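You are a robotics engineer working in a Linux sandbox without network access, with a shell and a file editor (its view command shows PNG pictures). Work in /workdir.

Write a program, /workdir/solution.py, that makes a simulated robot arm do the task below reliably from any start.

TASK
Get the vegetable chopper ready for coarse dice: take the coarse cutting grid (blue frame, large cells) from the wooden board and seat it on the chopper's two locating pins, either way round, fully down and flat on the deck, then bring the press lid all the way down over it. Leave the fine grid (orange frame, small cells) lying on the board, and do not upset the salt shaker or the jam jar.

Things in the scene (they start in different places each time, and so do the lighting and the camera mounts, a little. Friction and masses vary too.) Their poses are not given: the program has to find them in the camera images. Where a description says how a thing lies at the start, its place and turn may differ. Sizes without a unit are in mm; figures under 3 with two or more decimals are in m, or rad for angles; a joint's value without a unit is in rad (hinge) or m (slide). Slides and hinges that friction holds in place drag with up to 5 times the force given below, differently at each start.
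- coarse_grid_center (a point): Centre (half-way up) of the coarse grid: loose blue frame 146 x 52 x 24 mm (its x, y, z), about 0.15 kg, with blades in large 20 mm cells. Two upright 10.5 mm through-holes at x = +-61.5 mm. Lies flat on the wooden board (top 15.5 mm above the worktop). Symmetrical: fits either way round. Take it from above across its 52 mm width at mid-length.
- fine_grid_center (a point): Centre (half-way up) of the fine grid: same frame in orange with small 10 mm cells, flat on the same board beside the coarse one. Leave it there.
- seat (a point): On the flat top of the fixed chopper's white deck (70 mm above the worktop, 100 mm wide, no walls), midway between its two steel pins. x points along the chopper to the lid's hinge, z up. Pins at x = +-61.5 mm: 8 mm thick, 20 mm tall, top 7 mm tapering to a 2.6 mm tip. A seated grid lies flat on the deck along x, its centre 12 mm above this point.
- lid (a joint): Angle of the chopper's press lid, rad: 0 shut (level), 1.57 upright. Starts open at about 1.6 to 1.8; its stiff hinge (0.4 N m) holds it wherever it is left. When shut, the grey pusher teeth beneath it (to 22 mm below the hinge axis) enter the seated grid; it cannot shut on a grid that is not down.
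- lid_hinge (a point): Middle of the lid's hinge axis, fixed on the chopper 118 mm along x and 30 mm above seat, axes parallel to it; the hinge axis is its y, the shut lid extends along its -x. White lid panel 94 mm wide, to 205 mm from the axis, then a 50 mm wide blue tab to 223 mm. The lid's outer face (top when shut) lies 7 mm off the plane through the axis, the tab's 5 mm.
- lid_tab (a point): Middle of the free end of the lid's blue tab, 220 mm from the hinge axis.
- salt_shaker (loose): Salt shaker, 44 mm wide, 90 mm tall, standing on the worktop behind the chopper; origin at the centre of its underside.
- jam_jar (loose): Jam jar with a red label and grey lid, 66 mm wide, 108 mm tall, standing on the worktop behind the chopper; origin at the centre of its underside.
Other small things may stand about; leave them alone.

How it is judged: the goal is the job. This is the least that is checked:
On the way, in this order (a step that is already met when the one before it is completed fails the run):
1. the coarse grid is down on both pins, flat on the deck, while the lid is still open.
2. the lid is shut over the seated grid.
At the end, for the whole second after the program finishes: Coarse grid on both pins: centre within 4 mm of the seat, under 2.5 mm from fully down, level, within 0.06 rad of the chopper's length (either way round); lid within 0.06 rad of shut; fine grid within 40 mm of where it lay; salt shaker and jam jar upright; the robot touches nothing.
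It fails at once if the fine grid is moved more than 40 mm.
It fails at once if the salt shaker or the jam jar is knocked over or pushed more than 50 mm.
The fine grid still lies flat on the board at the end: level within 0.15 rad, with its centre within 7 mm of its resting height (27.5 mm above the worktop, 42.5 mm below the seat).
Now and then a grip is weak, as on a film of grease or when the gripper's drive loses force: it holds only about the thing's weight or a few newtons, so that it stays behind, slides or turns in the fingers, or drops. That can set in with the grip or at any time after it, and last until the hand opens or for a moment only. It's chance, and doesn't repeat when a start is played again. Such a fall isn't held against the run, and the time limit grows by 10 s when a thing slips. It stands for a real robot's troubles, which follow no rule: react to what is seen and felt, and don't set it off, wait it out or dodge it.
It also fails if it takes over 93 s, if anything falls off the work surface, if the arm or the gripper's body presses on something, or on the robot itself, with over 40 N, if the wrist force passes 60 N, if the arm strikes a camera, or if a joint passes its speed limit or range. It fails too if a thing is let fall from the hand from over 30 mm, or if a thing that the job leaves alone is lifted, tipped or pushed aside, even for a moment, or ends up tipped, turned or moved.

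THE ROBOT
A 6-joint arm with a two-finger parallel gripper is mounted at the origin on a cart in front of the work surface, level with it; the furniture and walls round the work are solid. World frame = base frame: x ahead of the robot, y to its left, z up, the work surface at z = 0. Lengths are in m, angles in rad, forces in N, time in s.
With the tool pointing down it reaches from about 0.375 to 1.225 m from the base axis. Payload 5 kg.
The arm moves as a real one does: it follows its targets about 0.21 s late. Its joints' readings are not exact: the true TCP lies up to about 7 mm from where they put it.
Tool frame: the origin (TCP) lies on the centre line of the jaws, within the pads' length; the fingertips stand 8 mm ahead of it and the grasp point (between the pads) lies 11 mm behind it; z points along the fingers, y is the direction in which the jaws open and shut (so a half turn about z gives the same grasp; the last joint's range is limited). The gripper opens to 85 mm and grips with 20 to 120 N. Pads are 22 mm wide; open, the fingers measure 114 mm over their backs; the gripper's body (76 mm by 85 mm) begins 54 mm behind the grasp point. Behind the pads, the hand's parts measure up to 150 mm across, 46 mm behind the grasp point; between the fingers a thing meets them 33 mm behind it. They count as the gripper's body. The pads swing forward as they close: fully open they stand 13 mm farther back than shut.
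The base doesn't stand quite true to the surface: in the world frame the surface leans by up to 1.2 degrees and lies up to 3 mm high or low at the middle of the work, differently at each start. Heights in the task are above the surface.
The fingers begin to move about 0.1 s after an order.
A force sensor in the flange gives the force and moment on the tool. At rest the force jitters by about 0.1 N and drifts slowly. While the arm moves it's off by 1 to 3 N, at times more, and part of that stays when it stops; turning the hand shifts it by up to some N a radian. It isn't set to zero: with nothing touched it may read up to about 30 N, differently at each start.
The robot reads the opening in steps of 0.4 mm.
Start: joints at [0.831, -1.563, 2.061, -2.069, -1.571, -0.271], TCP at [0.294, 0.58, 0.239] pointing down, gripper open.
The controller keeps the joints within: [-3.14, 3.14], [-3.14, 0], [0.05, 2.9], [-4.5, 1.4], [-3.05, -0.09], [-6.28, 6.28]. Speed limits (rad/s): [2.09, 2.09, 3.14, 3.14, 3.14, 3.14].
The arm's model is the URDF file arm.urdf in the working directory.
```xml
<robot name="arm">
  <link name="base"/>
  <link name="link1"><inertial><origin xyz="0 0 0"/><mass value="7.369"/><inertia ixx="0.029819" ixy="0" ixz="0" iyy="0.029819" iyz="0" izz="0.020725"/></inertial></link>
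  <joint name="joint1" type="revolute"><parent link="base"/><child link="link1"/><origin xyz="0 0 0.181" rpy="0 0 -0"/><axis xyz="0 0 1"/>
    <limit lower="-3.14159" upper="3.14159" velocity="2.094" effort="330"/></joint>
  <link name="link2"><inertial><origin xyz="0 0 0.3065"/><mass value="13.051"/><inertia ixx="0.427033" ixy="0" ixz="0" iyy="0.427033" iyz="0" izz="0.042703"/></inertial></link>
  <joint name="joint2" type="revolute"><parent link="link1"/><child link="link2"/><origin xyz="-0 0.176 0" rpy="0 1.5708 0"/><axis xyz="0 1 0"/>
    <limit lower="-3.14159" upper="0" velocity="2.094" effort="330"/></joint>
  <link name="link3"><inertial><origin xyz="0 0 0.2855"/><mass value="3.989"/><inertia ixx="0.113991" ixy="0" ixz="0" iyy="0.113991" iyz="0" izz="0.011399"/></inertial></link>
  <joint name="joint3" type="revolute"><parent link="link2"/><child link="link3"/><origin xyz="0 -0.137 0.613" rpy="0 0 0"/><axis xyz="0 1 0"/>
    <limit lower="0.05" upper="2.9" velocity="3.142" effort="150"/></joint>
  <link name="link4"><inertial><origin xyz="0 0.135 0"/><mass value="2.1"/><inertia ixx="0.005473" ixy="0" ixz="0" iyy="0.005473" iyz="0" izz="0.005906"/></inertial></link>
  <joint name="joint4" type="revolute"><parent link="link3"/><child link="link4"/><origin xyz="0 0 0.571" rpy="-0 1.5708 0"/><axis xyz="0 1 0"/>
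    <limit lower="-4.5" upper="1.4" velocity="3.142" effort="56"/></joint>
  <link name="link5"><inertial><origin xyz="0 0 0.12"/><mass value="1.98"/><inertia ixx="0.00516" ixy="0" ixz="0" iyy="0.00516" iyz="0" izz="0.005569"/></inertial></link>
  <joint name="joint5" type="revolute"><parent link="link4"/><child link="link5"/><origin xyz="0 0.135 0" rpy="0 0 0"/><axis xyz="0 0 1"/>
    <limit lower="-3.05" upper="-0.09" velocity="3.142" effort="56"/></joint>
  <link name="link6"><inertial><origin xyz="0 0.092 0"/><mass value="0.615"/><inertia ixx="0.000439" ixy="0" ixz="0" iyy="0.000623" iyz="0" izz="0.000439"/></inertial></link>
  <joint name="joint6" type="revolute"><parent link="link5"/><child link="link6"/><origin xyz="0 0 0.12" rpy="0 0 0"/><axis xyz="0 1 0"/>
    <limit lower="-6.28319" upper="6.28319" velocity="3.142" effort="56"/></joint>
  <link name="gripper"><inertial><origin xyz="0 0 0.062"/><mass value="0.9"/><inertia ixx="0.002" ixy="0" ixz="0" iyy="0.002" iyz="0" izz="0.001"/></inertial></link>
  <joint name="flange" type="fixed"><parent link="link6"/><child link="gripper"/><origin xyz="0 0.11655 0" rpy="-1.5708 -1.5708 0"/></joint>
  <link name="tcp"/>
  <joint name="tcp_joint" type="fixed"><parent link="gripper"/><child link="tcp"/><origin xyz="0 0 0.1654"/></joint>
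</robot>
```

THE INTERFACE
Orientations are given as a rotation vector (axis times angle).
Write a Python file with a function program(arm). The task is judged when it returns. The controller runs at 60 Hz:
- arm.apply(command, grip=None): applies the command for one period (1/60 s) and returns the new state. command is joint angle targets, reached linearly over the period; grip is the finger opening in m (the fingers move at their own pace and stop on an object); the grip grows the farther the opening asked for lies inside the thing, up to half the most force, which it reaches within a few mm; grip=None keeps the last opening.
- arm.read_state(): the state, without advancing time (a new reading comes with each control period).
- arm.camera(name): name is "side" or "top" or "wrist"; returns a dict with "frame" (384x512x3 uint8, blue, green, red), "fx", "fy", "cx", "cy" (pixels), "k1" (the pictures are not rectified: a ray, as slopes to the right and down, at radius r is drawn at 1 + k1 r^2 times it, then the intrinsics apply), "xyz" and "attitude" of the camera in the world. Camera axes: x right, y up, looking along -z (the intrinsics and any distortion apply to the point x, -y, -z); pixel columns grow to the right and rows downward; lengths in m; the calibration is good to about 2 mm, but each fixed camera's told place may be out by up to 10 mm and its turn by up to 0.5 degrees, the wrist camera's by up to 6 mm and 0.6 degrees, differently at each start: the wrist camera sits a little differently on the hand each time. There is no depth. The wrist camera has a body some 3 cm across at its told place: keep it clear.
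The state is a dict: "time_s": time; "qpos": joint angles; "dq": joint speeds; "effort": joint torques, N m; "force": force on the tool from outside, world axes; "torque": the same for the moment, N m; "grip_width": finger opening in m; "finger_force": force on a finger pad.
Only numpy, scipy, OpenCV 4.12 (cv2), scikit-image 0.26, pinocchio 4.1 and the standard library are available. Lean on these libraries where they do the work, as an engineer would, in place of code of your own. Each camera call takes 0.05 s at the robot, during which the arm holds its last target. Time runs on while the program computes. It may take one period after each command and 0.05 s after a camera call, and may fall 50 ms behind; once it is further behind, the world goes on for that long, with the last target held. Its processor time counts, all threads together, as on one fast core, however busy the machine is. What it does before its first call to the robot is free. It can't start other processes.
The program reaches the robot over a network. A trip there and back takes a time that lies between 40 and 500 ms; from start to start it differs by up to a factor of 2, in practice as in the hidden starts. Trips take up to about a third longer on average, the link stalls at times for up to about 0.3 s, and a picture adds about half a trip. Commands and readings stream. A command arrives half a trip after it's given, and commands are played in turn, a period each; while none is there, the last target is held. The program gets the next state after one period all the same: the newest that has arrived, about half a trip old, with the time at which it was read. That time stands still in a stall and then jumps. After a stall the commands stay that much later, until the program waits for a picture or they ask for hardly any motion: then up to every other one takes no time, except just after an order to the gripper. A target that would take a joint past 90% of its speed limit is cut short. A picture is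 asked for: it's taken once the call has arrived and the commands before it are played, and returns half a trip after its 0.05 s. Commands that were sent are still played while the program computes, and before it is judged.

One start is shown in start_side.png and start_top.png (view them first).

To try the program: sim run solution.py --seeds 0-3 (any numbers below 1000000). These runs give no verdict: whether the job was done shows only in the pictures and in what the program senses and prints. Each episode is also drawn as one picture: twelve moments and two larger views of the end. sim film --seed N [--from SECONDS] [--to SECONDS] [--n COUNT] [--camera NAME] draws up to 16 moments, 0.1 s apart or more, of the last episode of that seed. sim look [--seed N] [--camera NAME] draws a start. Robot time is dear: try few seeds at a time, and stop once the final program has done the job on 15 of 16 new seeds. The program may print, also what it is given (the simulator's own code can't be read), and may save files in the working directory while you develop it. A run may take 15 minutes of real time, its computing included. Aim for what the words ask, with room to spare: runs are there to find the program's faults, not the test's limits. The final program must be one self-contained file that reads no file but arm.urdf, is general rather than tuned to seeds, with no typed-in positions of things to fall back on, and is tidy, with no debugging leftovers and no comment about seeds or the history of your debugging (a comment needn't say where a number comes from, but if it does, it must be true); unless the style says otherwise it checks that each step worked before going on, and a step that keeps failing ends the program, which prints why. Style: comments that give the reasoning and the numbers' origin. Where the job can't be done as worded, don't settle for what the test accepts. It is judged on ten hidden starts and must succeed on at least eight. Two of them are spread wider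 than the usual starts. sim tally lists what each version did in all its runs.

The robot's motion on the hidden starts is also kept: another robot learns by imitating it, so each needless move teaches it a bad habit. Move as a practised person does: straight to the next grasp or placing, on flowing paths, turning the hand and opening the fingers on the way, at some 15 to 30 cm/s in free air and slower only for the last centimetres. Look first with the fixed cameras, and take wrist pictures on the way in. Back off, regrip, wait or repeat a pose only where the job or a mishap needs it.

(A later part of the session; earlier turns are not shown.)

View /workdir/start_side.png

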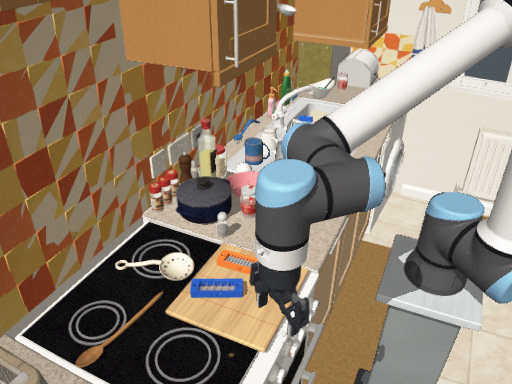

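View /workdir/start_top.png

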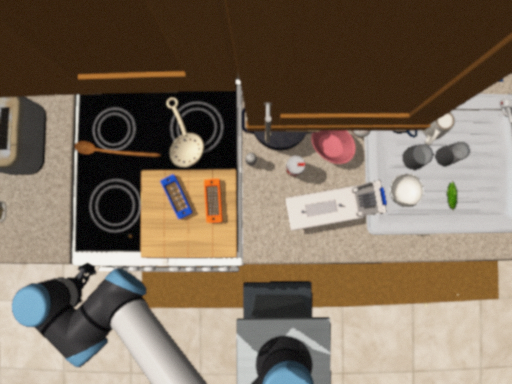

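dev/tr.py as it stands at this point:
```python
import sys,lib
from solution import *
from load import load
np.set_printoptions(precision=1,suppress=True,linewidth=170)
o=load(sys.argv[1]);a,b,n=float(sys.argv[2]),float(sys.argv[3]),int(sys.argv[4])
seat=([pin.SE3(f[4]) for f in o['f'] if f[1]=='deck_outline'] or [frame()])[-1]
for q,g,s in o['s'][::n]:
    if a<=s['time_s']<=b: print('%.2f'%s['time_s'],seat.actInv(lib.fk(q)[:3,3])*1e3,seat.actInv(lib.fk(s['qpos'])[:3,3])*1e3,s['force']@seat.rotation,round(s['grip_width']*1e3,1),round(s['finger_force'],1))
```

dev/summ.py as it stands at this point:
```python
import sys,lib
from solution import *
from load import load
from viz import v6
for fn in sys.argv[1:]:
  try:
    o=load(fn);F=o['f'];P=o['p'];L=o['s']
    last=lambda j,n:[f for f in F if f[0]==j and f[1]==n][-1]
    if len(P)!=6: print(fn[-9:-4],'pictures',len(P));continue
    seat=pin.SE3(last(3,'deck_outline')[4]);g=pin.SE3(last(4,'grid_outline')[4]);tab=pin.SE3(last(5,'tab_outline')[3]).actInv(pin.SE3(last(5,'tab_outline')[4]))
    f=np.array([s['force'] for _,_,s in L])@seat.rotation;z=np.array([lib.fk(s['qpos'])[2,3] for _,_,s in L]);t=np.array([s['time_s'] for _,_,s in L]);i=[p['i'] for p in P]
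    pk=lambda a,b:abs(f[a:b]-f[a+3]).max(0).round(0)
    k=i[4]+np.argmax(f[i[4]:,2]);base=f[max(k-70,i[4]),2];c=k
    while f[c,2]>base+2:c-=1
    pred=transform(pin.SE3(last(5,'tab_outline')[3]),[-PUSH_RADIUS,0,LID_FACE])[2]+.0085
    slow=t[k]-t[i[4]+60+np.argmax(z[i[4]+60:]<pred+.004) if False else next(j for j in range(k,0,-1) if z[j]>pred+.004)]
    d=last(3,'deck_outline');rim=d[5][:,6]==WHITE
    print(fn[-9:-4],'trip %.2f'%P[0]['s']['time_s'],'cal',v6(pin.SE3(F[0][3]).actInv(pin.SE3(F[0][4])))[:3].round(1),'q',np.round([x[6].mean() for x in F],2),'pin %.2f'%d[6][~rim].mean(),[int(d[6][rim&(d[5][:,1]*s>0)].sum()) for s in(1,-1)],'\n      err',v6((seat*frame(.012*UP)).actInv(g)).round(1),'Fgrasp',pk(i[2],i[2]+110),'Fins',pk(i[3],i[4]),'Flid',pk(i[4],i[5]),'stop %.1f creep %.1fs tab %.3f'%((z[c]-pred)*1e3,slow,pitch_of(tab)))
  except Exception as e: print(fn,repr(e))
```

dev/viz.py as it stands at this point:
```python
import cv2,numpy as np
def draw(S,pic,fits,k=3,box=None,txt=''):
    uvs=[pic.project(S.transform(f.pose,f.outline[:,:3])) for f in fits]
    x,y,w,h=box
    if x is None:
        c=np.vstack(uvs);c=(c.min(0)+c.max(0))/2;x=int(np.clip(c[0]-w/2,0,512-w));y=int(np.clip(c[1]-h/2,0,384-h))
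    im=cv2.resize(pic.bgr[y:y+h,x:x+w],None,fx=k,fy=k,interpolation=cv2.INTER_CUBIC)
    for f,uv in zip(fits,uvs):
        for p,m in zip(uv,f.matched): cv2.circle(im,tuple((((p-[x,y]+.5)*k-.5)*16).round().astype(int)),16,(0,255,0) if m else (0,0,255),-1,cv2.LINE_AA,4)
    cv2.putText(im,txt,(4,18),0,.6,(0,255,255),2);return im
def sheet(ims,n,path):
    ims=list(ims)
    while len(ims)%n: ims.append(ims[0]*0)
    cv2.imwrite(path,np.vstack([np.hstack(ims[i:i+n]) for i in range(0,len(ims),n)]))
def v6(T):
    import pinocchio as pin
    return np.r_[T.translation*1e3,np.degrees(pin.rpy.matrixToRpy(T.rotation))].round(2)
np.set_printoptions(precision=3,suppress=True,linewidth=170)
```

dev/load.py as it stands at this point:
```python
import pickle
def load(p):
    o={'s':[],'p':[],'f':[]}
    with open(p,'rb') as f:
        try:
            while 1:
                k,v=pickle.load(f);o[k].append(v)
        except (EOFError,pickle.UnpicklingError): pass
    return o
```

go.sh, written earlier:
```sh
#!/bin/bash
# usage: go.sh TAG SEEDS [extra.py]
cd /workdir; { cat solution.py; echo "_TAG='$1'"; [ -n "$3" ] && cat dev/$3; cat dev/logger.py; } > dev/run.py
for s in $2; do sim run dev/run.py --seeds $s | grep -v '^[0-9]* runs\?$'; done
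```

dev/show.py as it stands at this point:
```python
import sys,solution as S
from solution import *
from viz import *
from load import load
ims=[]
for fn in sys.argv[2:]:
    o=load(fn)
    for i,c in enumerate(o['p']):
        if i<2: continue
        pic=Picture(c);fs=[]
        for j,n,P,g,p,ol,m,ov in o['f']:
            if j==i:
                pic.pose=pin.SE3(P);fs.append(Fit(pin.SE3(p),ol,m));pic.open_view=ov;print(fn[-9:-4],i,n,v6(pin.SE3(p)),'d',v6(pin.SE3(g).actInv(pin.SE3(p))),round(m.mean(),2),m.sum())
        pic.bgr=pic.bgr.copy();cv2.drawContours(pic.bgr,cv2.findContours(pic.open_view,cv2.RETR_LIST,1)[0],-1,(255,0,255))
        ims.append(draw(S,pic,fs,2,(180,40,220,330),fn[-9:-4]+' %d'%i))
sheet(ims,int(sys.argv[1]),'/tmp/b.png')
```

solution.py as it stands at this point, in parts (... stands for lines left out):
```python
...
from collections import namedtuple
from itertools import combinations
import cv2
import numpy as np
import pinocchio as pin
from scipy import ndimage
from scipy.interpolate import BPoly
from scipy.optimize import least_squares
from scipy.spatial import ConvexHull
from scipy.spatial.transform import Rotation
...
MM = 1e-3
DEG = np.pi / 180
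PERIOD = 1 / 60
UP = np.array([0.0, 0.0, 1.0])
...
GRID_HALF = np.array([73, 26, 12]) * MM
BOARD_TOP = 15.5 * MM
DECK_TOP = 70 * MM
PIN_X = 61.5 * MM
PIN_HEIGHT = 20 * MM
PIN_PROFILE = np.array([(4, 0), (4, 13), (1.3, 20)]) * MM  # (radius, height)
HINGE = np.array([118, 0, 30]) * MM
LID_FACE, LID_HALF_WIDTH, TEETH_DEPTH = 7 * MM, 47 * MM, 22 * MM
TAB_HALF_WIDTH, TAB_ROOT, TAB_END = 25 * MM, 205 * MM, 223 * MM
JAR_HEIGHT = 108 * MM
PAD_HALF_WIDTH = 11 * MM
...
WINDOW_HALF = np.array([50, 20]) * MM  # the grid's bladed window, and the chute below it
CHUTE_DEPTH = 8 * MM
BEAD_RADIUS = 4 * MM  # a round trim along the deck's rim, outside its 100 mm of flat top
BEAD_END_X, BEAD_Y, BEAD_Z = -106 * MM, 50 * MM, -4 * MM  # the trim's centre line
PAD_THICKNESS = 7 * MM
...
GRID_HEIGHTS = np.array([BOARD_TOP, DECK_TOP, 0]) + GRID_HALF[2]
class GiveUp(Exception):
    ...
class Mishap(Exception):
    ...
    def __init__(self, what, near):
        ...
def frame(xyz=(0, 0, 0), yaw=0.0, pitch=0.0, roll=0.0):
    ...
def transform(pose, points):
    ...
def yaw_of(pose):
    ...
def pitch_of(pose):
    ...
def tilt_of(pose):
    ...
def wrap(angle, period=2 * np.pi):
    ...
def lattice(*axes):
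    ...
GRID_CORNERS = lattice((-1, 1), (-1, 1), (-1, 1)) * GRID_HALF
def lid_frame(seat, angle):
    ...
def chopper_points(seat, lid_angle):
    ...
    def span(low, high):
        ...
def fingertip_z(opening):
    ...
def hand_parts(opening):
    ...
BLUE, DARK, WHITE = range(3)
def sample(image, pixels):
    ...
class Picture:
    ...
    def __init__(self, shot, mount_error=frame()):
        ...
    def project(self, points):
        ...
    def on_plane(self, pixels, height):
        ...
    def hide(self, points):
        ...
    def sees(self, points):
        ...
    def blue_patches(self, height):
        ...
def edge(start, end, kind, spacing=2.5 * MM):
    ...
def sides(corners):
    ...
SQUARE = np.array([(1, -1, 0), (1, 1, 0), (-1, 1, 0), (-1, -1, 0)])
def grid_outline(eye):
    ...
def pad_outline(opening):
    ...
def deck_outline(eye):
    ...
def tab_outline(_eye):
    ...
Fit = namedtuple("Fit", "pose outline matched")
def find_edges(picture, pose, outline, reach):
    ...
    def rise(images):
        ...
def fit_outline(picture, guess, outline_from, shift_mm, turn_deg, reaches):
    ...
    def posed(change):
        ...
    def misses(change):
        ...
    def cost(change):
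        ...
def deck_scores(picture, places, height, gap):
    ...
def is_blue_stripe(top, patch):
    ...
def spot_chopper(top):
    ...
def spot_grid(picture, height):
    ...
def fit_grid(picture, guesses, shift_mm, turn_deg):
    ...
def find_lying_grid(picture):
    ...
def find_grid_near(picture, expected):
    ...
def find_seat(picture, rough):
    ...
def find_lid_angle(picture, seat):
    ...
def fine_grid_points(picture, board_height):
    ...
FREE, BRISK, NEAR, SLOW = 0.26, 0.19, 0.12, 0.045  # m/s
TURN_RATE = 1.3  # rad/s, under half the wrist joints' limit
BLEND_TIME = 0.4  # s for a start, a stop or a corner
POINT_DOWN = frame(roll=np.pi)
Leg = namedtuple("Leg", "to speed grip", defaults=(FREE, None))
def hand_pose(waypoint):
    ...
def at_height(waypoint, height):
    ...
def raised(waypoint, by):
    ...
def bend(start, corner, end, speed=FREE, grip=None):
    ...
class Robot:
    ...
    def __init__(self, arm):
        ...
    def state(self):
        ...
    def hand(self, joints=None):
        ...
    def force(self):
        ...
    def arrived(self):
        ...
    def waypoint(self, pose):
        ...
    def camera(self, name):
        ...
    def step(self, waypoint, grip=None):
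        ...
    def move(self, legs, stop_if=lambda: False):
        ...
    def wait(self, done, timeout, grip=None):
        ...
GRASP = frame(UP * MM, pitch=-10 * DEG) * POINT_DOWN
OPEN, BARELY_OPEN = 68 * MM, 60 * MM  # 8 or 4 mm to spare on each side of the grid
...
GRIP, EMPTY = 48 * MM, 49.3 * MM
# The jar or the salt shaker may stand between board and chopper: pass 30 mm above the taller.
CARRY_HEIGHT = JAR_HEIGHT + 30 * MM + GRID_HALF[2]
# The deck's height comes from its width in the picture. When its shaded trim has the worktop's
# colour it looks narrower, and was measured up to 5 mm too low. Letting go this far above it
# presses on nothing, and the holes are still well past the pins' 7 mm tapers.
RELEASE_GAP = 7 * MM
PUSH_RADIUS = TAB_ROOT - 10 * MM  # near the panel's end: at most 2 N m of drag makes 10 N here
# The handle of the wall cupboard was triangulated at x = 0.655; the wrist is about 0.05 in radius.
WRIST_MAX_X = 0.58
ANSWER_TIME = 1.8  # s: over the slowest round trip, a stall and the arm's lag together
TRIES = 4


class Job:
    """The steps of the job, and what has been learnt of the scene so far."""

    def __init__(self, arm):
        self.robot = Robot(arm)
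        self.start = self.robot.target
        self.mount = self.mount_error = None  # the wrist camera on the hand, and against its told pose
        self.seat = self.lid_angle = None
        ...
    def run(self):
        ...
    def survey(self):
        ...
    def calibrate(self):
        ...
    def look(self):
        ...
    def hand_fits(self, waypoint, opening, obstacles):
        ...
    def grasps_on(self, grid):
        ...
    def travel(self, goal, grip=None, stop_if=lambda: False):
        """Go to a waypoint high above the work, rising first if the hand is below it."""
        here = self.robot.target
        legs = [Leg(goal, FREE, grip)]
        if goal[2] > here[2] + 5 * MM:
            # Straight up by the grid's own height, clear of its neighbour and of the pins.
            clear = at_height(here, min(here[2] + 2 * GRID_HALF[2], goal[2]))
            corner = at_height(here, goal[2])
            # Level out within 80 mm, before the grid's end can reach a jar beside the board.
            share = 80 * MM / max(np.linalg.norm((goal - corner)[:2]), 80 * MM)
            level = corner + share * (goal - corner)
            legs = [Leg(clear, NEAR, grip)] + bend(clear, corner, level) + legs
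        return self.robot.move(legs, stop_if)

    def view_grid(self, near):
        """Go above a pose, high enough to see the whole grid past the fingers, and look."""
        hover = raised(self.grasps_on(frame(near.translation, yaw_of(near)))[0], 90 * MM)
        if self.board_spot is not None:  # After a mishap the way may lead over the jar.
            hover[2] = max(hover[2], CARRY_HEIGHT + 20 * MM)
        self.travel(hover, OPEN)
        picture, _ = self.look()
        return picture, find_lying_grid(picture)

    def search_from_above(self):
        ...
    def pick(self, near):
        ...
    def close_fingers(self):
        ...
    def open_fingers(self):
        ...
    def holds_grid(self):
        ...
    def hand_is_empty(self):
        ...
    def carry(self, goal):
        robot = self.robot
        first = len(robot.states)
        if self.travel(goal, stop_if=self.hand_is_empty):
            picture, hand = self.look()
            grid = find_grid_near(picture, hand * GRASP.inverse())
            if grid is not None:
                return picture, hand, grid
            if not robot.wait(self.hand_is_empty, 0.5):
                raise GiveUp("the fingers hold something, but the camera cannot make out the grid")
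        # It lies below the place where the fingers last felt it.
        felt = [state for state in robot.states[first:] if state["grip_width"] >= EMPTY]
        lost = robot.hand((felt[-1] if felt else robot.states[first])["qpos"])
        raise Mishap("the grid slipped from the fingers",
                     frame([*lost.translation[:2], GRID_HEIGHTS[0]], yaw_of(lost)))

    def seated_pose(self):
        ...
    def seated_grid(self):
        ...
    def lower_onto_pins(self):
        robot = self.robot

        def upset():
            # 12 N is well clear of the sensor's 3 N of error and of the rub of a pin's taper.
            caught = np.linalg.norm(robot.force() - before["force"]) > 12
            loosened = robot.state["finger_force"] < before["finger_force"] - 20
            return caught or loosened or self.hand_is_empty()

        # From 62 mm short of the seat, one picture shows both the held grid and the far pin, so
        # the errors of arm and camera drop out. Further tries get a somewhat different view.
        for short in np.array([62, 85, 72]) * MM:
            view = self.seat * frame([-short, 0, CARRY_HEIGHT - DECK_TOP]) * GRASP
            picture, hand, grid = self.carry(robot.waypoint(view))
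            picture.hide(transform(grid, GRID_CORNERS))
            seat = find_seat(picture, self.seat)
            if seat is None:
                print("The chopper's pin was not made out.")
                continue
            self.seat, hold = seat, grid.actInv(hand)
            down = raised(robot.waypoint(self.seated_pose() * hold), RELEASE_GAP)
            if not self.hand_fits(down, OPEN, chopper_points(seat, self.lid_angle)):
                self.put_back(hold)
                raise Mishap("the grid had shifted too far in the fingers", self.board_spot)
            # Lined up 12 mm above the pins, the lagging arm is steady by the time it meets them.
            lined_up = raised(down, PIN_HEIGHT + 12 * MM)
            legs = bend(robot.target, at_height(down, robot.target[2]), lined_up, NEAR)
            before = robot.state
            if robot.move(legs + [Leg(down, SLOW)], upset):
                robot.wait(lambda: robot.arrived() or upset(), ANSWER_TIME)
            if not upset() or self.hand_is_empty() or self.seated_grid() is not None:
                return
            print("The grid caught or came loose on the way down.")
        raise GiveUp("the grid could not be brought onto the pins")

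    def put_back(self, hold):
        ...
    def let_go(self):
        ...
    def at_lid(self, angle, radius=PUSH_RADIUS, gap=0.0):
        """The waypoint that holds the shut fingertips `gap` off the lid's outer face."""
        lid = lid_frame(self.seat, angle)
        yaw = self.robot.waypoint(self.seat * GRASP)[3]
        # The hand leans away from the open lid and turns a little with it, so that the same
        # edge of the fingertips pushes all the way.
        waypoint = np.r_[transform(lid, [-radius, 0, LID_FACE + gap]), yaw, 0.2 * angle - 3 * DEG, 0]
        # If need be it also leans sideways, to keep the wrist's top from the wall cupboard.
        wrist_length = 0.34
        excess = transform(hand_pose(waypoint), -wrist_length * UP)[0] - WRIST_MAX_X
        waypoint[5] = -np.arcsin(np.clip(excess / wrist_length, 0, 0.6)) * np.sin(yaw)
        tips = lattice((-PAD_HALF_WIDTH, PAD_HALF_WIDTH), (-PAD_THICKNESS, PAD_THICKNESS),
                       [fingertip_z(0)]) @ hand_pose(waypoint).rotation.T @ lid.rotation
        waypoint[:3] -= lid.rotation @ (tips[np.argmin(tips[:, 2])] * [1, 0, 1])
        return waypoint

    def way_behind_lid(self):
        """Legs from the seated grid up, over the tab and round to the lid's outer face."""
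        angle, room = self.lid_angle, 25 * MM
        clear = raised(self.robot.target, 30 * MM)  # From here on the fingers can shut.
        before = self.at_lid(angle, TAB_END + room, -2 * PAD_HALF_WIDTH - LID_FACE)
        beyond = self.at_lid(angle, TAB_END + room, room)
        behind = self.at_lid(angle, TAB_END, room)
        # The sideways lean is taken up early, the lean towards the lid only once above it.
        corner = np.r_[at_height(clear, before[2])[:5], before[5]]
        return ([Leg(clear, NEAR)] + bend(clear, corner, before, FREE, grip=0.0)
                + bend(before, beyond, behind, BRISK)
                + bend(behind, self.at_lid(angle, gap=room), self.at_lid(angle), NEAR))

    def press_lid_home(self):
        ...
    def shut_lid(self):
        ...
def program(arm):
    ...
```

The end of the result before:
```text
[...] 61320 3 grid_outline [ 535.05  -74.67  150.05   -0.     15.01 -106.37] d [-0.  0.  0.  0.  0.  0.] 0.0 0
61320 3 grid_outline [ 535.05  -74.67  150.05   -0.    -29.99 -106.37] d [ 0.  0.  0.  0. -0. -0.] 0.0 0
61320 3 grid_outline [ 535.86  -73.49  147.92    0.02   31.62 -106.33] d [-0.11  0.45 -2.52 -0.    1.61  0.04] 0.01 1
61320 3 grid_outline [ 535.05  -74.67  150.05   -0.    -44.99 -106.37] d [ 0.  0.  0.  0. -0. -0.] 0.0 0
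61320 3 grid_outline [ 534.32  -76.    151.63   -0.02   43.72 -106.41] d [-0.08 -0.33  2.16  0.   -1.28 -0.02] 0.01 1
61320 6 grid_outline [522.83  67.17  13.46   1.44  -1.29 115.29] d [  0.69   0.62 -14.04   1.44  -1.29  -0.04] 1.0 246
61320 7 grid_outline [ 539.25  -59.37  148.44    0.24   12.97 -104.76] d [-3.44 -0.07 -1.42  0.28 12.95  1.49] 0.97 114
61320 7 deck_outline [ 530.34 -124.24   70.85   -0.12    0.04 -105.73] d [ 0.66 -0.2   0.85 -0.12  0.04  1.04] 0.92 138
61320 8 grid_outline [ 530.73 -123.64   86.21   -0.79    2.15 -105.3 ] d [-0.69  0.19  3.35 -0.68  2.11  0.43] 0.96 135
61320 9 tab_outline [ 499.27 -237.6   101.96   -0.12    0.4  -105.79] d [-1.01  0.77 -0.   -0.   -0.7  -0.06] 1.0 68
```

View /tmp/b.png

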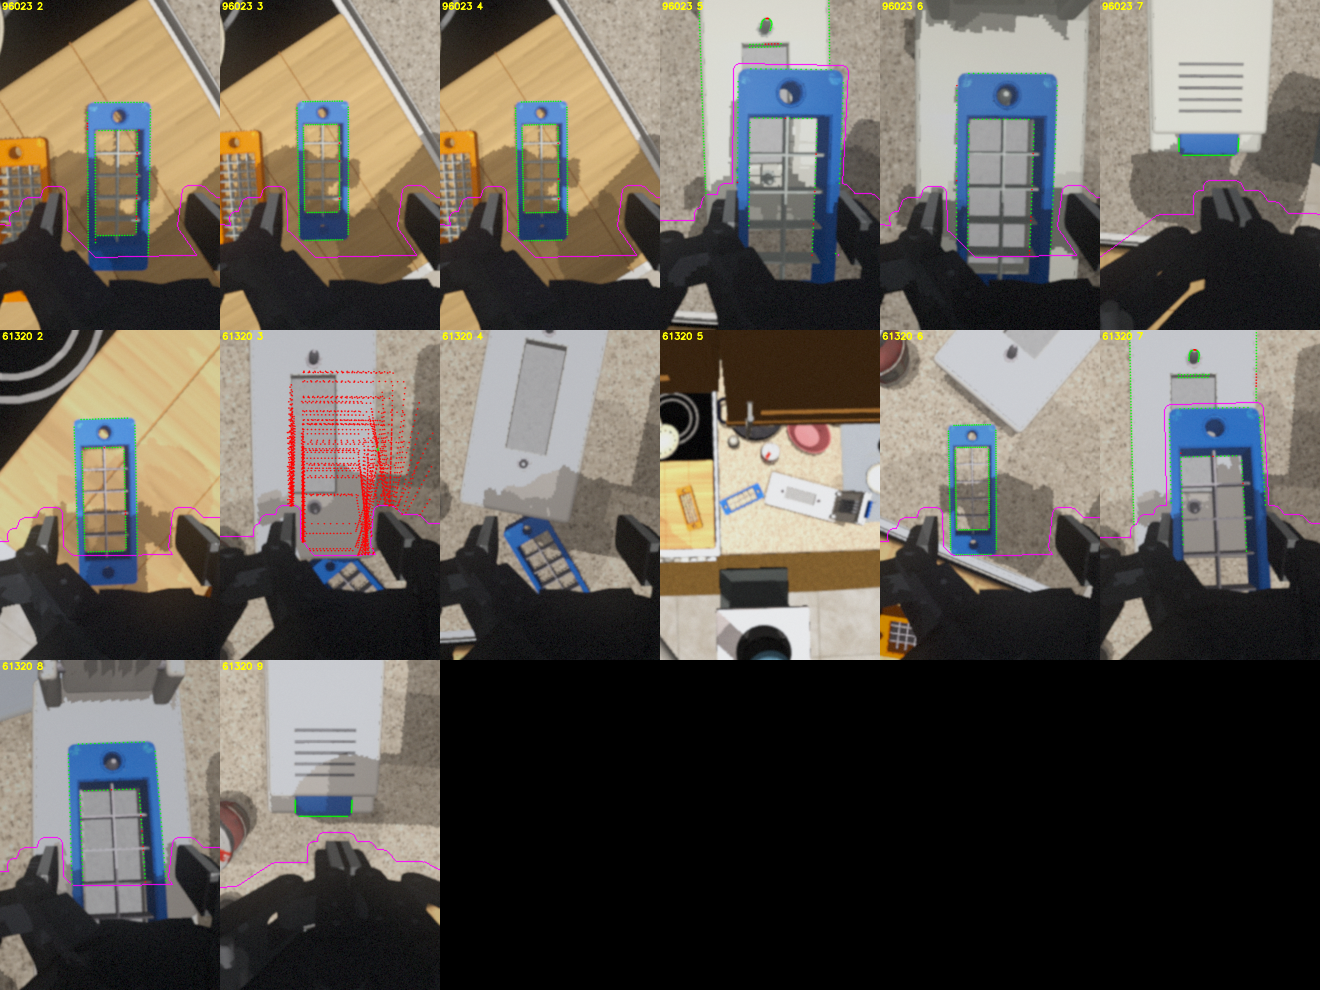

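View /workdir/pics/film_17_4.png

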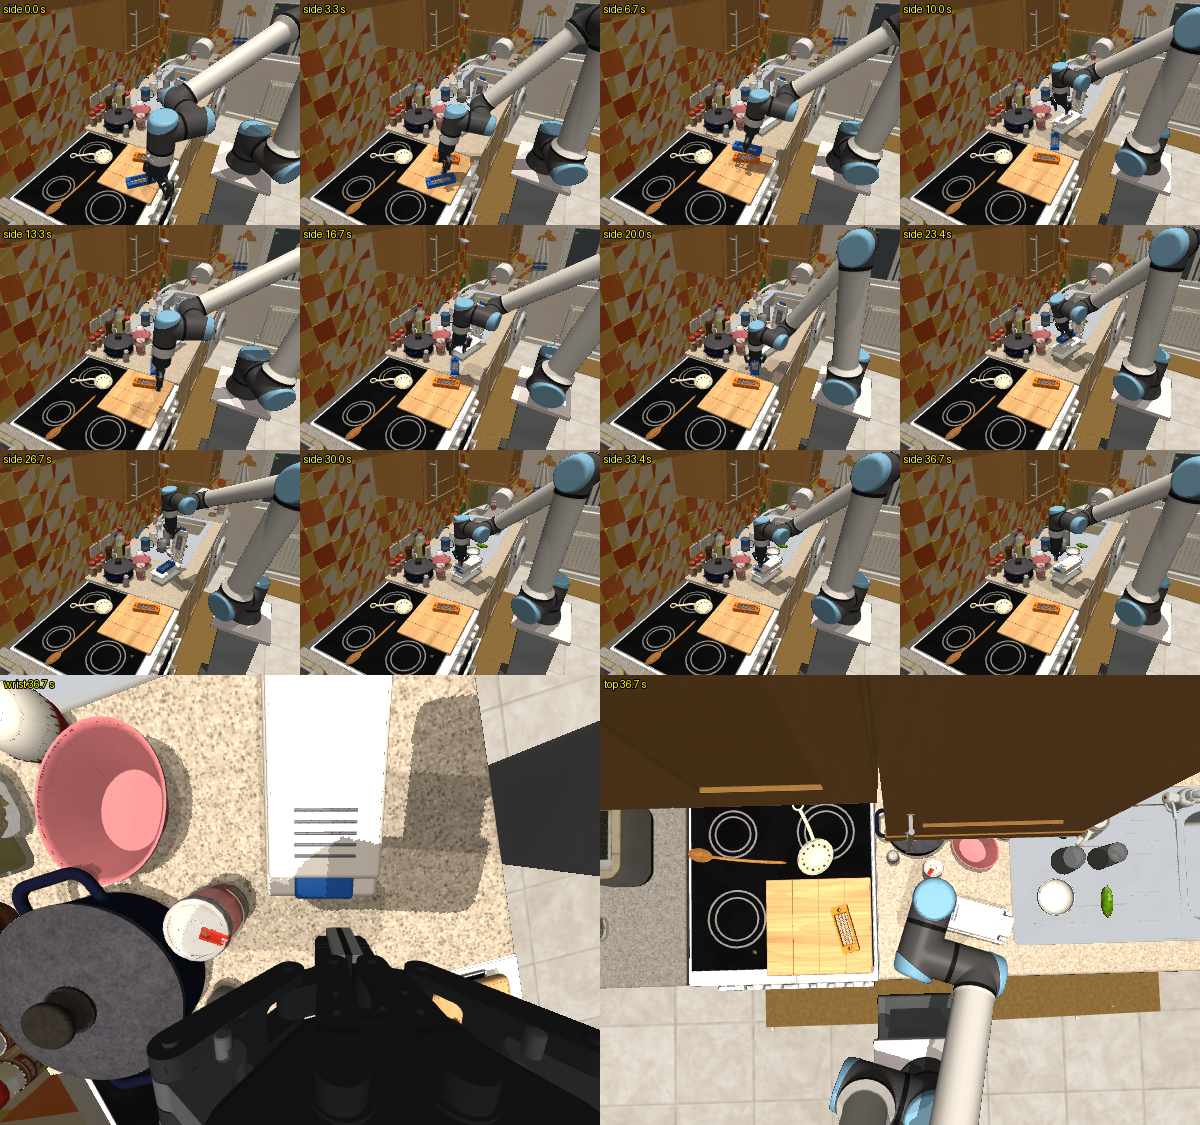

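```bash
cd /workdir; python3 - <<'E'
s=open('solution.py').read()
def rep(a,b):
    global s
    assert s.count(a)==1,(s.count(a),a); s=s.replace(a,b)
rep("np.array([62, 85, 72])","np.array([70, 90, 60])");rep("# From 62 mm short","# From 70 mm short")
rep('''        """Go above a pose, high enough to see the whole grid past the fingers, and look."""
        hover = raised(self.grasps_on(frame(near.translation, yaw_of(near)))[0], 90 * MM)
''','''        """Look for the grid from above a pose and a little behind, where no finger hides it."""
        hover = raised(self.grasps_on(frame(near.translation, yaw_of(near)))[0], 105 * MM)
        hover[:2] -= 12 * MM * np.array([np.cos(hover[3]), np.sin(hover[3])])
''')
rep('''            # Straight up by the grid's own height, clear of its neighbour and of the pins.
            clear = at_height(here, min(here[2] + 2 * GRID_HALF[2], goal[2]))
''','''            # From the grid's place on the board only its neighbour has to be cleared straight
            # up; anywhere else the chopper or the jar may stand right beside it.
            on_spot = np.linalg.norm(here[:2] - self.board_spot.translation[:2]) < 20 * MM
            straight_to = here[2] + 2 * GRID_HALF[2] if on_spot else goal[2] - 20 * MM
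            clear = at_height(here, np.clip(straight_to, here[2], goal[2]))
''')
rep("        if goal[2] > here[2] + 5 * MM:\n","        if self.board_spot is not None and goal[2] > here[2] + 25 * MM:\n")
rep('''rising first if the hand is below it."""''','''rising first if the hand is down among things."""''')
rep('''        # It lies below the place where the fingers last felt it.
''','''        # It lies near the place where the fingers last felt it. The camera sees far ahead but
        # little behind, so the higher the fall and the wider the bounce, the farther back to look.
''')
rep('''        raise Mishap("the grid slipped from the fingers",
                     frame([*lost.translation[:2], GRID_HEIGHTS[0]], yaw_of(lost)))
''','''        below = frame([*lost.translation[:2], GRID_HEIGHTS[0]], yaw_of(lost))
        fall = lost.translation[2] - GRID_HEIGHTS[0]
        raise Mishap("the grid slipped from the fingers", below * frame([-0.4 * fall, 0, 0]))
''')
rep('''        # If need be it also leans sideways, to keep the wrist's top from the wall cupboard.
        wrist_length = 0.34
        excess = transform(hand_pose(waypoint), -wrist_length * UP)[0] - WRIST_MAX_X
        waypoint[5] = -np.arcsin(np.clip(excess / wrist_length, 0, 0.6)) * np.sin(yaw)
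''','''        waypoint = clear_of_cupboard(waypoint)
''')
rep('''        # The sideways lean is taken up early, the lean towards the lid only once above it.
        corner = np.r_[at_height(clear, before[2])[:5], before[5]]
        return ([Leg(clear, NEAR)] + bend(clear, corner, before, FREE, grip=0.0)
''','''        rise = bend(clear, at_height(clear, before[2]), before)
        return ([Leg(clear, NEAR)] + [Leg(clear_of_cupboard(leg.to), FREE, 0.0) for leg in rise]
''')
rep('''# The handle of the wall cupboard was triangulated at x = 0.655; the wrist is about 0.05 in radius.
WRIST_MAX_X = 0.58
''','''# The wall cupboard, triangulated from the two fixed cameras, hangs down to about z = 0.50 and its
# handle stands out to x = 0.66. The wrist's top, some 0.05 in radius, is kept out of there.
CUPBOARD_Z, WRIST_MAX_X = 0.50, 0.58
WRIST_LENGTH = 0.34  # from the TCP: 0.28 to the joint in the URDF, and its housing
''')
rep('''class Job:
''','''def clear_of_cupboard(waypoint):
    """The waypoint with the wrist rolled towards the robot as far as the cupboard demands."""
    x, _, z = transform(hand_pose(np.r_[waypoint[:5], 0]), -WRIST_LENGTH * UP)
    lean = np.arcsin(np.clip((x - WRIST_MAX_X) / WRIST_LENGTH, 0, 0.6))
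    share = np.interp(z - CUPBOARD_Z, (-40 * MM, 20 * MM), (0, 1))
    return np.r_[waypoint[:5], -share * lean * np.sin(waypoint[3])]


class Job:
''')
open('solution.py','w').write(s)
E
cd dev; python3 tr.py ../data/f_61320.pkl 20.5 22 4 | cut -c 30-; cat > clear.py <<'E'
# offline kinematic clearance check over a widened spread (capsule arm, first-order lag)
from solution import *
from scipy.spatial import cKDTree
class A:
    def __init__(s): s.q=np.array([.831,-1.563,2.061,-2.069,-1.571,-.271]);s.Q=[];s.G=[];s.g=OPEN
    def read_state(s): return {'qpos':s.q,'force':np.zeros(3),'grip_width':.051}
    def apply(s,q,g=None): s.q=s.q+(q-s.q)*.12;s.Q.append(s.q);s.g=s.g if g is None else g;s.G.append(s.g);return s.read_state()
R=[]
for x,y,yaw,ang in lattice((.38,.5,.64),(-.18,.06),(-120,-90,-60),(1.55,1.87)):
    a=A();j=Job(a);r=j.robot;j.seat=frame([x,y,.07],yaw*DEG);j.lid_angle=ang;j.board_spot=frame([min(x+.02,.62),.25,.0275],.3)
    try:
        r.move([Leg(j.grasps_on(j.board_spot)[0])]);j.travel(r.waypoint(j.seat*frame([-.07,0,.08])*GRASP));n0=len(a.Q)
        r.move([Leg(raised(r.waypoint(j.seated_pose()*GRASP),.002),NEAR)]);r.wait(lambda:False,.5);n1=len(a.Q)
        r.move(j.way_behind_lid()+[Leg(j.at_lid(t),BRISK) for t in np.linspace(ang,.01,40)[1:]])
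    except GiveUp as e: print(x,y,yaw,ang,e);continue
    L=lid_frame(j.seat,ang);T=cKDTree(transform(L,np.vstack([lattice(np.linspace(-.205,0,42),np.linspace(-.047,.047,20),(-.007,.007)),lattice(np.linspace(-.223,-.205,5),np.linspace(-.025,.025,11),(-.005,.005))])))
    dl=dc=dh=df=ds=9
    for i in range(0,len(a.Q),2):
        h=r.hand(a.Q[i]);o=r.data.oMi;u=np.linspace(0,1,8)[:,None];seg=lambda k,p,q:transform(o[k],np.array(p)+u*np.subtract(q,p))
        P=np.vstack([seg(4,[0,-.02,0],[0,.135,0]),seg(5,[0,0,-.01],[0,0,.12]),seg(6,[0,-.015,0],[0,.1,0]),seg(3,[0,0,.3],[0,0,.571])])
        loc=L.actInv(h.translation)
        if i<n1+75: dl=min(dl,T.query(P)[0].min()-.05)
        if i>n1 and loc[0]<-.222 and i<n1+150: df=min(df,T.query(transform(h,lattice(np.linspace(-.011,.011,7),[0],(.008,0,-.01))))[0].min())
        dc=min(dc,np.linalg.norm(P-P.clip([.688,-.4,.5],[1,.088,2]),axis=1).min()-.05);dh=min(dh,np.linalg.norm(P-P.clip([.652,.03,.545],[.7,.05,.8]),axis=1).min()-.05)
        ds=min(ds,cKDTree(np.vstack([seg(2,[0,0,0],[0,0,.613]),seg(1,[0,0,-.18],[0,0,0])])).query(P[:24])[0].min()-.13)
    R.append([x,y,yaw,ang,dl,dc,dh,df,ds,(abs(np.diff(a.Q,axis=0))*60/r.model.velocityLimit).max()])
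R=np.array(R)
for k,n in enumerate(['arm-lid','cupboard','handle','tips-tab','self']): i=R[:,4+k].argmin();print(n,round(R[i,4+k]*1e3),R[i,:4])
print('speed',R[:,-1].max())
E
python3 clear.py
```

```text
[-182.1  -59.2  -54.4] [ -1.7 -10.1  -6.4] 50.5 62.4
[-182.1  -59.3  -51.1] [ -1.  -10.   -6.9] 50.5 62.4
[-182.1  -59.2  -47.8] [ -1.6 -10.1  -6.8] 50.5 62.4
[-181.8  -59.1  -37.4] [ -1.2 -10.1  -7. ] 50.5 62.5
[-181.4  -58.8  -28.1] [ -1.8 -10.   -6.9] 50.5 62.5
[-181.   -58.4  -22. ] [ -1.  -10.5  -6.5] 50.5 62.5
[-178.4  -57.    -1. ] [-14.7  -9.4 -13. ] 50.5 63.3
76.1  -55.9   11.9] [-21.   -6.7  -9.7] 50.5 64.7
72.   -53.7   25.1] [-25.   -7.7 -10.9] 50.5 65.0
62.2  -49.7   42.6] [ -2.2 -10.4  -5.4] 50.5 64.6
55.   -46.8   51.7] [ -2.3 -10.2  -4.8] 50.5 64.7
41.1  -41.    63.6] [ -2.4 -10.1  -4.3] 50.5 64.8
30.5  -36.7   69.4] [-2.6 -8.9 -4.5] 50.5 64.8
14.5  -30.2   74.7] [-2.1 -8.2 -4.8] 50.5 64.8
01.4  -24.8   77. ] [-2.  -8.1 -5.4] 50.5 64.8
0.5 -20.4  78.2] [-1.7 -9.4 -5.4] 50.5 64.7
8.6 -15.6  79.2] [-0.4 -8.7 -5.2] 50.5 64.7
arm-lid 7 [ 6.40e-01  6.00e-02 -1.20e+02  1.55e+00]
cupboard -42 [  0.64   0.06 -60.     1.87]
handle -11 [  0.64   0.06 -60.     1.55]
tips-tab 12 [   0.64   -0.18 -120.      1.55]
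self 108 [  0.38   0.06 -60.     1.55]
speed 0.7209227298453187
```

```bash
cd /workdir; python3 - <<'E'
s=open('solution.py').read()
a=s.index("    lean = np.arcsin(np.clip((x - WRIST");b=s.index("class Job:")
s=s[:a]+'''    # Only this share of a sideways lean goes along x; the hinge always points roughly along y.
    side = np.sin(waypoint[3])
    lean = np.arcsin(np.clip((x - WRIST_MAX_X) / (WRIST_LENGTH * max(abs(side), 0.5)), 0, 0.7))
    needed = np.interp(z - CUPBOARD_Z, (-50 * MM, 30 * MM), (0, 1))
    return np.r_[waypoint[:5], -np.sign(side) * needed * lean]


'''+s[b:]
open('solution.py','w').write(s)
E
cd dev; echo "np.set_printoptions(precision=3,suppress=True,linewidth=150);print(R[(R[:,5:7].min(1)<.02)|(R[:,-1]>.6)])" >> clear.py; python3 clear.py; sed 's/(.38,.5,.64),(-.18,.06),(-120,-90,-60)/(.56,.61),(-.15,.04),(-112,-90,-68)/' clear.py > c2.py; python3 c2.py
```

```text
arm-lid 7 [ 6.40e-01  6.00e-02 -1.20e+02  1.55e+00]
cupboard -4 [  0.64   0.06 -60.     1.87]
handle 2 [ 6.40e-01  6.00e-02 -9.00e+01  1.55e+00]
tips-tab 11 [ 6.40e-01  6.00e-02 -1.20e+02  1.55e+00]
self 108 [  0.38   0.06 -60.     1.55]
speed 0.7209227298453187
[[   0.38     0.06  -120.       1.55     0.012    0.215    0.208    0.012    0.159    0.702]
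 [   0.38     0.06  -120.       1.87     0.028    0.215    0.211    0.015    0.159    0.721]
 [   0.64    -0.18  -120.       1.55     0.037    0.007    0.052    0.011    0.316    0.519]
 [   0.64    -0.18  -120.       1.87     0.059    0.007    0.052    0.015    0.316    0.519]
 [   0.64    -0.18   -60.       1.55     0.087   -0.001    0.081    0.015    0.285    0.312]
 [   0.64    -0.18   -60.       1.87     0.134   -0.001    0.081    0.018    0.285    0.32 ]
 [   0.64     0.06  -120.       1.55     0.007    0.035    0.008    0.011    0.316    0.519]
 [   0.64     0.06  -120.       1.87     0.022    0.035    0.011    0.015    0.316    0.519]
 [   0.64     0.06   -90.       1.55     0.055    0.028    0.002    0.013    0.285    0.393]
 [   0.64     0.06   -90.       1.87     0.084    0.028    0.007    0.016    0.285    0.393]
 [   0.64     0.06   -60.       1.55     0.087   -0.001    0.003    0.015    0.285    0.371]
 [   0.64     0.06   -60.       1.87     0.134   -0.004    0.008    0.018    0.285    0.371]]
arm-lid 21 [ 6.10e-01  4.00e-02 -1.12e+02  1.55e+00]
cupboard 8 [ 6.10e-01  4.00e-02 -6.80e+01  1.87e+00]
handle 12 [ 6.10e-01  4.00e-02 -6.80e+01  1.55e+00]
tips-tab 12 [   0.61   -0.15 -112.      1.55]
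self 246 [  0.56  -0.15 -68.     1.55]
speed 0.4077858112127717
[[   0.61    -0.15  -112.       1.55     0.05     0.016    0.053    0.012    0.285    0.334]
 [   0.61    -0.15  -112.       1.87     0.077    0.016    0.053    0.015    0.285    0.334]
 [   0.61    -0.15   -68.       1.55     0.087    0.016    0.088    0.014    0.28     0.272]
 [   0.61    -0.15   -68.       1.87     0.134    0.01     0.088    0.017    0.28     0.245]
 [   0.61     0.04  -112.       1.55     0.021    0.041    0.015    0.012    0.285    0.393]
 [   0.61     0.04  -112.       1.87     0.037    0.041    0.017    0.015    0.285    0.393]
 [   0.61     0.04   -90.       1.55     0.06     0.042    0.013    0.013    0.285    0.386]
 [   0.61     0.04   -90.       1.87     0.09     0.042    0.015    0.015    0.285    0.386]
 [   0.61     0.04   -68.       1.55     0.087    0.016    0.012    0.014    0.285    0.369]
 [   0.61     0.04   -68.       1.87     0.134    0.008    0.014    0.017    0.285    0.369]]
```

```bash
cd /workdir; sed -i 's/CUPBOARD_Z, WRIST_MAX_X = 0.50, 0.58/CUPBOARD_Z, WRIST_MAX_X = 0.50, 0.565/' solution.py; cd dev; python3 c2.py | head -6; python3 clear.py | head -6; ./go.sh c "35 6 33"; python3 summ.py ../data/c_*; python3 show.py 6 ../data/c_* >/dev/null; python3 -c "
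import cv2;f=cv2.imread('/tmp/b.png');cv2.imwrite('/tmp/b.png',cv2.resize(f,None,fx=.55,fy=.55,interpolation=cv2.INTER_AREA))"
```

View /tmp/b.png

```text
arm-lid 21 [ 6.10e-01  4.00e-02 -1.12e+02  1.55e+00]
cupboard 16 [   0.61   -0.15 -112.      1.55]
handle 23 [ 6.10e-01  4.00e-02 -6.80e+01  1.55e+00]
tips-tab 12 [   0.61   -0.15 -112.      1.55]
self 246 [  0.56  -0.15 -68.     1.55]
speed 0.4078348580973738
arm-lid 7 [ 6.40e-01  6.00e-02 -1.20e+02  1.55e+00]
cupboard 0 [  0.64   0.06 -60.     1.87]
handle 13 [ 6.40e-01  6.00e-02 -9.00e+01  1.55e+00]
tips-tab 11 [ 6.40e-01  6.00e-02 -1.20e+02  1.55e+00]
self 108 [  0.38   0.06 -60.     1.55]
speed 0.7209227298453187
seed 35: ran (37.15 s, 0.78 s of it while the program computed)
  peaks (forces smoothed over 0.04 s; joint_speed as a share of its limit): {'wrist_N': 28.25, 'joint_speed': 0.35}
  printed:
    LOG data/c_51512.pkl
    Mishap: the grid did not settle on the pins.
    Done: the coarse grid is seated and the lid is shut.
seed 35 drawn, picture: /workdir/pics/film_19_35.png
seed 6: ran (23.59 s, 0.56 s of it while the program computed)
  peaks (forces smoothed over 0.04 s; joint_speed as a share of its limit): {'wrist_N': 28.75, 'joint_speed': 0.33}
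  printed:
    LOG data/c_56566.pkl
    Done: the coarse grid is seated and the lid is shut.
seed 6 drawn, picture: /workdir/pics/film_20_6.png
seed 33: ran (22.4 s, 0.27 s of it while the program computed)
  peaks (forces smoothed over 0.04 s; joint_speed as a share of its limit): {'wrist_N': 30.39, 'joint_speed': 0.38}
  printed:
    LOG data/c_45426.pkl
    Done: the coarse grid is seated and the lid is shut.
seed 33 drawn, picture: /workdir/pics/film_21_33.png
45426 trip 0.38 cal [4.6 0.6 2.3] q [0.98 0.91 0.97 1.   0.85 0.85] pin 1.00 [74, 26] 
      err [-0.2 -0.1 -1.2 -0.5 -0.8  0.4] Fgrasp [1. 1. 1.] Fins [2. 1. 1.] Flid [ 8. 15. 27.] stop 0.5 creep 2.3s tab -0.004
51512 pictures 11
56566 trip 0.40 cal [-0.4  2.4 -2.6] q [0.89 0.98 0.95 0.95 0.8  0.8  0.79 0.8  0.62 0.61 0.73 0.6  0.62 0.62 0.71 0.71 0.7  0.73 0.54 0.53 0.79 0.8  0.79 0.8  0.63 0.91] pin 0.88 [73, 29] 
      err [-6.1  0.1  2.5 -0.3  1.7 -0.2] Fgrasp [1. 1. 1.] Fins [1. 1. 1.] Flid [ 7. 13. 26.] stop -0.5 creep 3.4s tab -0.001
```

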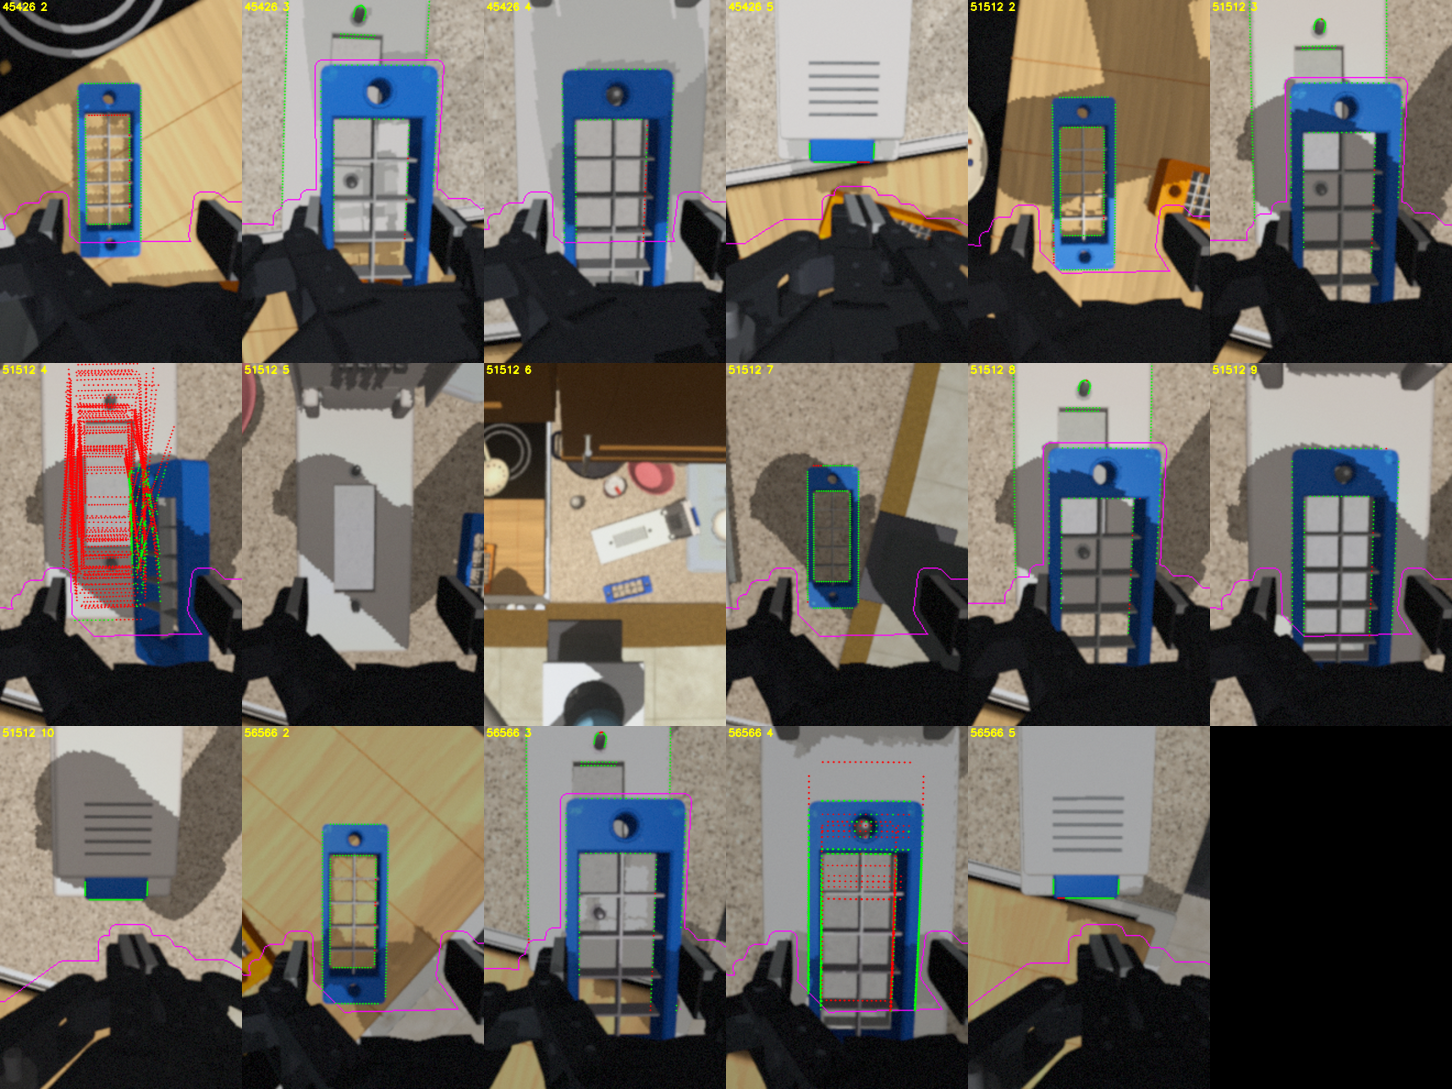

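```bash
cd /workdir/dev; cat > t7.py <<'E'
import solution as S,glob
from solution import *
from viz import *
from load import load
def rim_only(eye):
    o=grid_outline(eye); return o[~((o[:,2]<0)&(abs(o[:,1])<.021)&(abs(o[:,1])>.0199)&(abs(o[:,0])<.05))]
for fn in sorted(glob.glob('../data/[abcf]_*.pkl')):
    o=load(fn);F=o['f']
    if F[-1][1]!='tab_outline':continue
    j=F[-1][0]-1;f=[f for f in F if f[0]==j][0];pic=Picture(o['p'][j]);pic.pose=pin.SE3(f[2]);pic.open_view=f[7];g=pin.SE3(f[3])
    tabz=transform(pin.SE3(F[-1][4]),[-.214,0,0])[2]-.018
    print(fn[-9:-4],'tab dz %.1f'%((tabz-g.translation[2])*1e3),end='  ')
    for ol in(grid_outline,rim_only):
        r=fit_outline(pic,g,ol,(10,2,8),(.7,8,.7),(14,8,4,2));print(v6(g.actInv(r.pose))[2:5].round(1),round(r.matched.mean(),2),r.matched.sum(),end=' | ')
    f=[f for f in F if f[0]==j-1][0];pic=Picture(o['p'][j-1]);pic.pose=pin.SE3(f[2]);pic.open_view=f[7]
    r=fit_outline(pic,pin.SE3(f[3]),rim_only,(10,2,8),(.7,8,.7),(14,8,4,2));print('held',v6(pin.SE3(f[4]).actInv(r.pose)).round(1),r.matched.sum())
E
python3 t7.py
```

```text
18584 tab dz -7.8  [-1.4  0.  -0.5] 0.81 135 | [-1.9 -0.4 -0.7] 0.99 100 | held [ 0.5 -0.4 -2.6 -0.2 -2.3  0.3] 72
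22645 tab dz -6.3  [ 0.4 -0.8  0.4] 0.95 169 | [-0.  -1.   0.1] 1.0 134 | held [ 0.   0.2 -0.3 -0.5 -0.1 -0.2] 100
59593 tab dz -4.8  [0.6 0.  0.1] 0.96 160 | [ 0.2 -0.2 -0. ] 1.0 101 | held [-0.   0.1  0.   0.4 -0.2 -0. ] 97
02984 tab dz 1.8  [ 1.  -0.3  0.6] 0.96 140 | [ 0.6 -0.1  0.4] 0.99 92 | held [ 0.1 -0.2 -0.6 -0.5 -0.2  0.1] 72
07541 tab dz -0.7  [-1.2 -0.9 -0. ] 0.95 147 | [-1.6 -0.3 -0.4] 1.0 97 | held [ 0.  -0.2 -0.2  0.4 -0.1  0.2] 71
98596 tab dz 7.0  [ 5.5 -0.1  2. ] 0.96 162 | [ 5.  -0.2  1.7] 0.99 102 | held [ 0.1 -0.2 -0.7 -0.4 -0.4  0.1] 73
98869 tab dz 2.4  [ 3.6 -1.9  0. ] 0.97 150 | [ 4.2 -0.6  0.7] 1.0 120 | held [-0.   0.  -0.1 -0.1 -0.1 -0. ] 90
45426 tab dz -2.7  [-1.2 -0.5 -0.8] 0.85 128 | [-1.5 -0.7 -0.9] 1.0 119 | held [ 0.   0.2 -0.3 -0.7 -0.1 -0.3] 92
51512 tab dz 0.4  [ 0.7 -1.1  1.2] 0.95 159 | [ 0.8 -0.3  1. ] 1.0 129 | held [-0.  -0.1  0.1 -0.3  0.2  0. ] 91
56566 tab dz 2.2  [1.8 0.  0.7] 0.8 136 | [ 1.4 -0.5  0.5] 1.0 103 | held [-0.   0.2 -0.   0.6 -0.3 -0.1] 95
38693 tab dz 1.0  [ 0.9 -0.2  1.4] 0.91 149 | [ 0.2 -0.6  1. ] 1.0 100 | held [ 0.   0.  -0.2 -0.2 -0.2 -0.1] 95
61320 tab dz 2.6  [ 3.4 -0.7  2.1] 0.96 135 | [ 3.  -0.1  1.6] 0.98 114 | held [-0.   0.  -0.1  0.1 -0.2 -0. ] 91
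96023 tab dz 0.7  [-0.4 -1.6 -0.3] 0.95 161 | [-0.4 -0.  -0.6] 0.98 126 | held [-0.   0.1  0.1  0.5 -0.2 -0. ] 95
```

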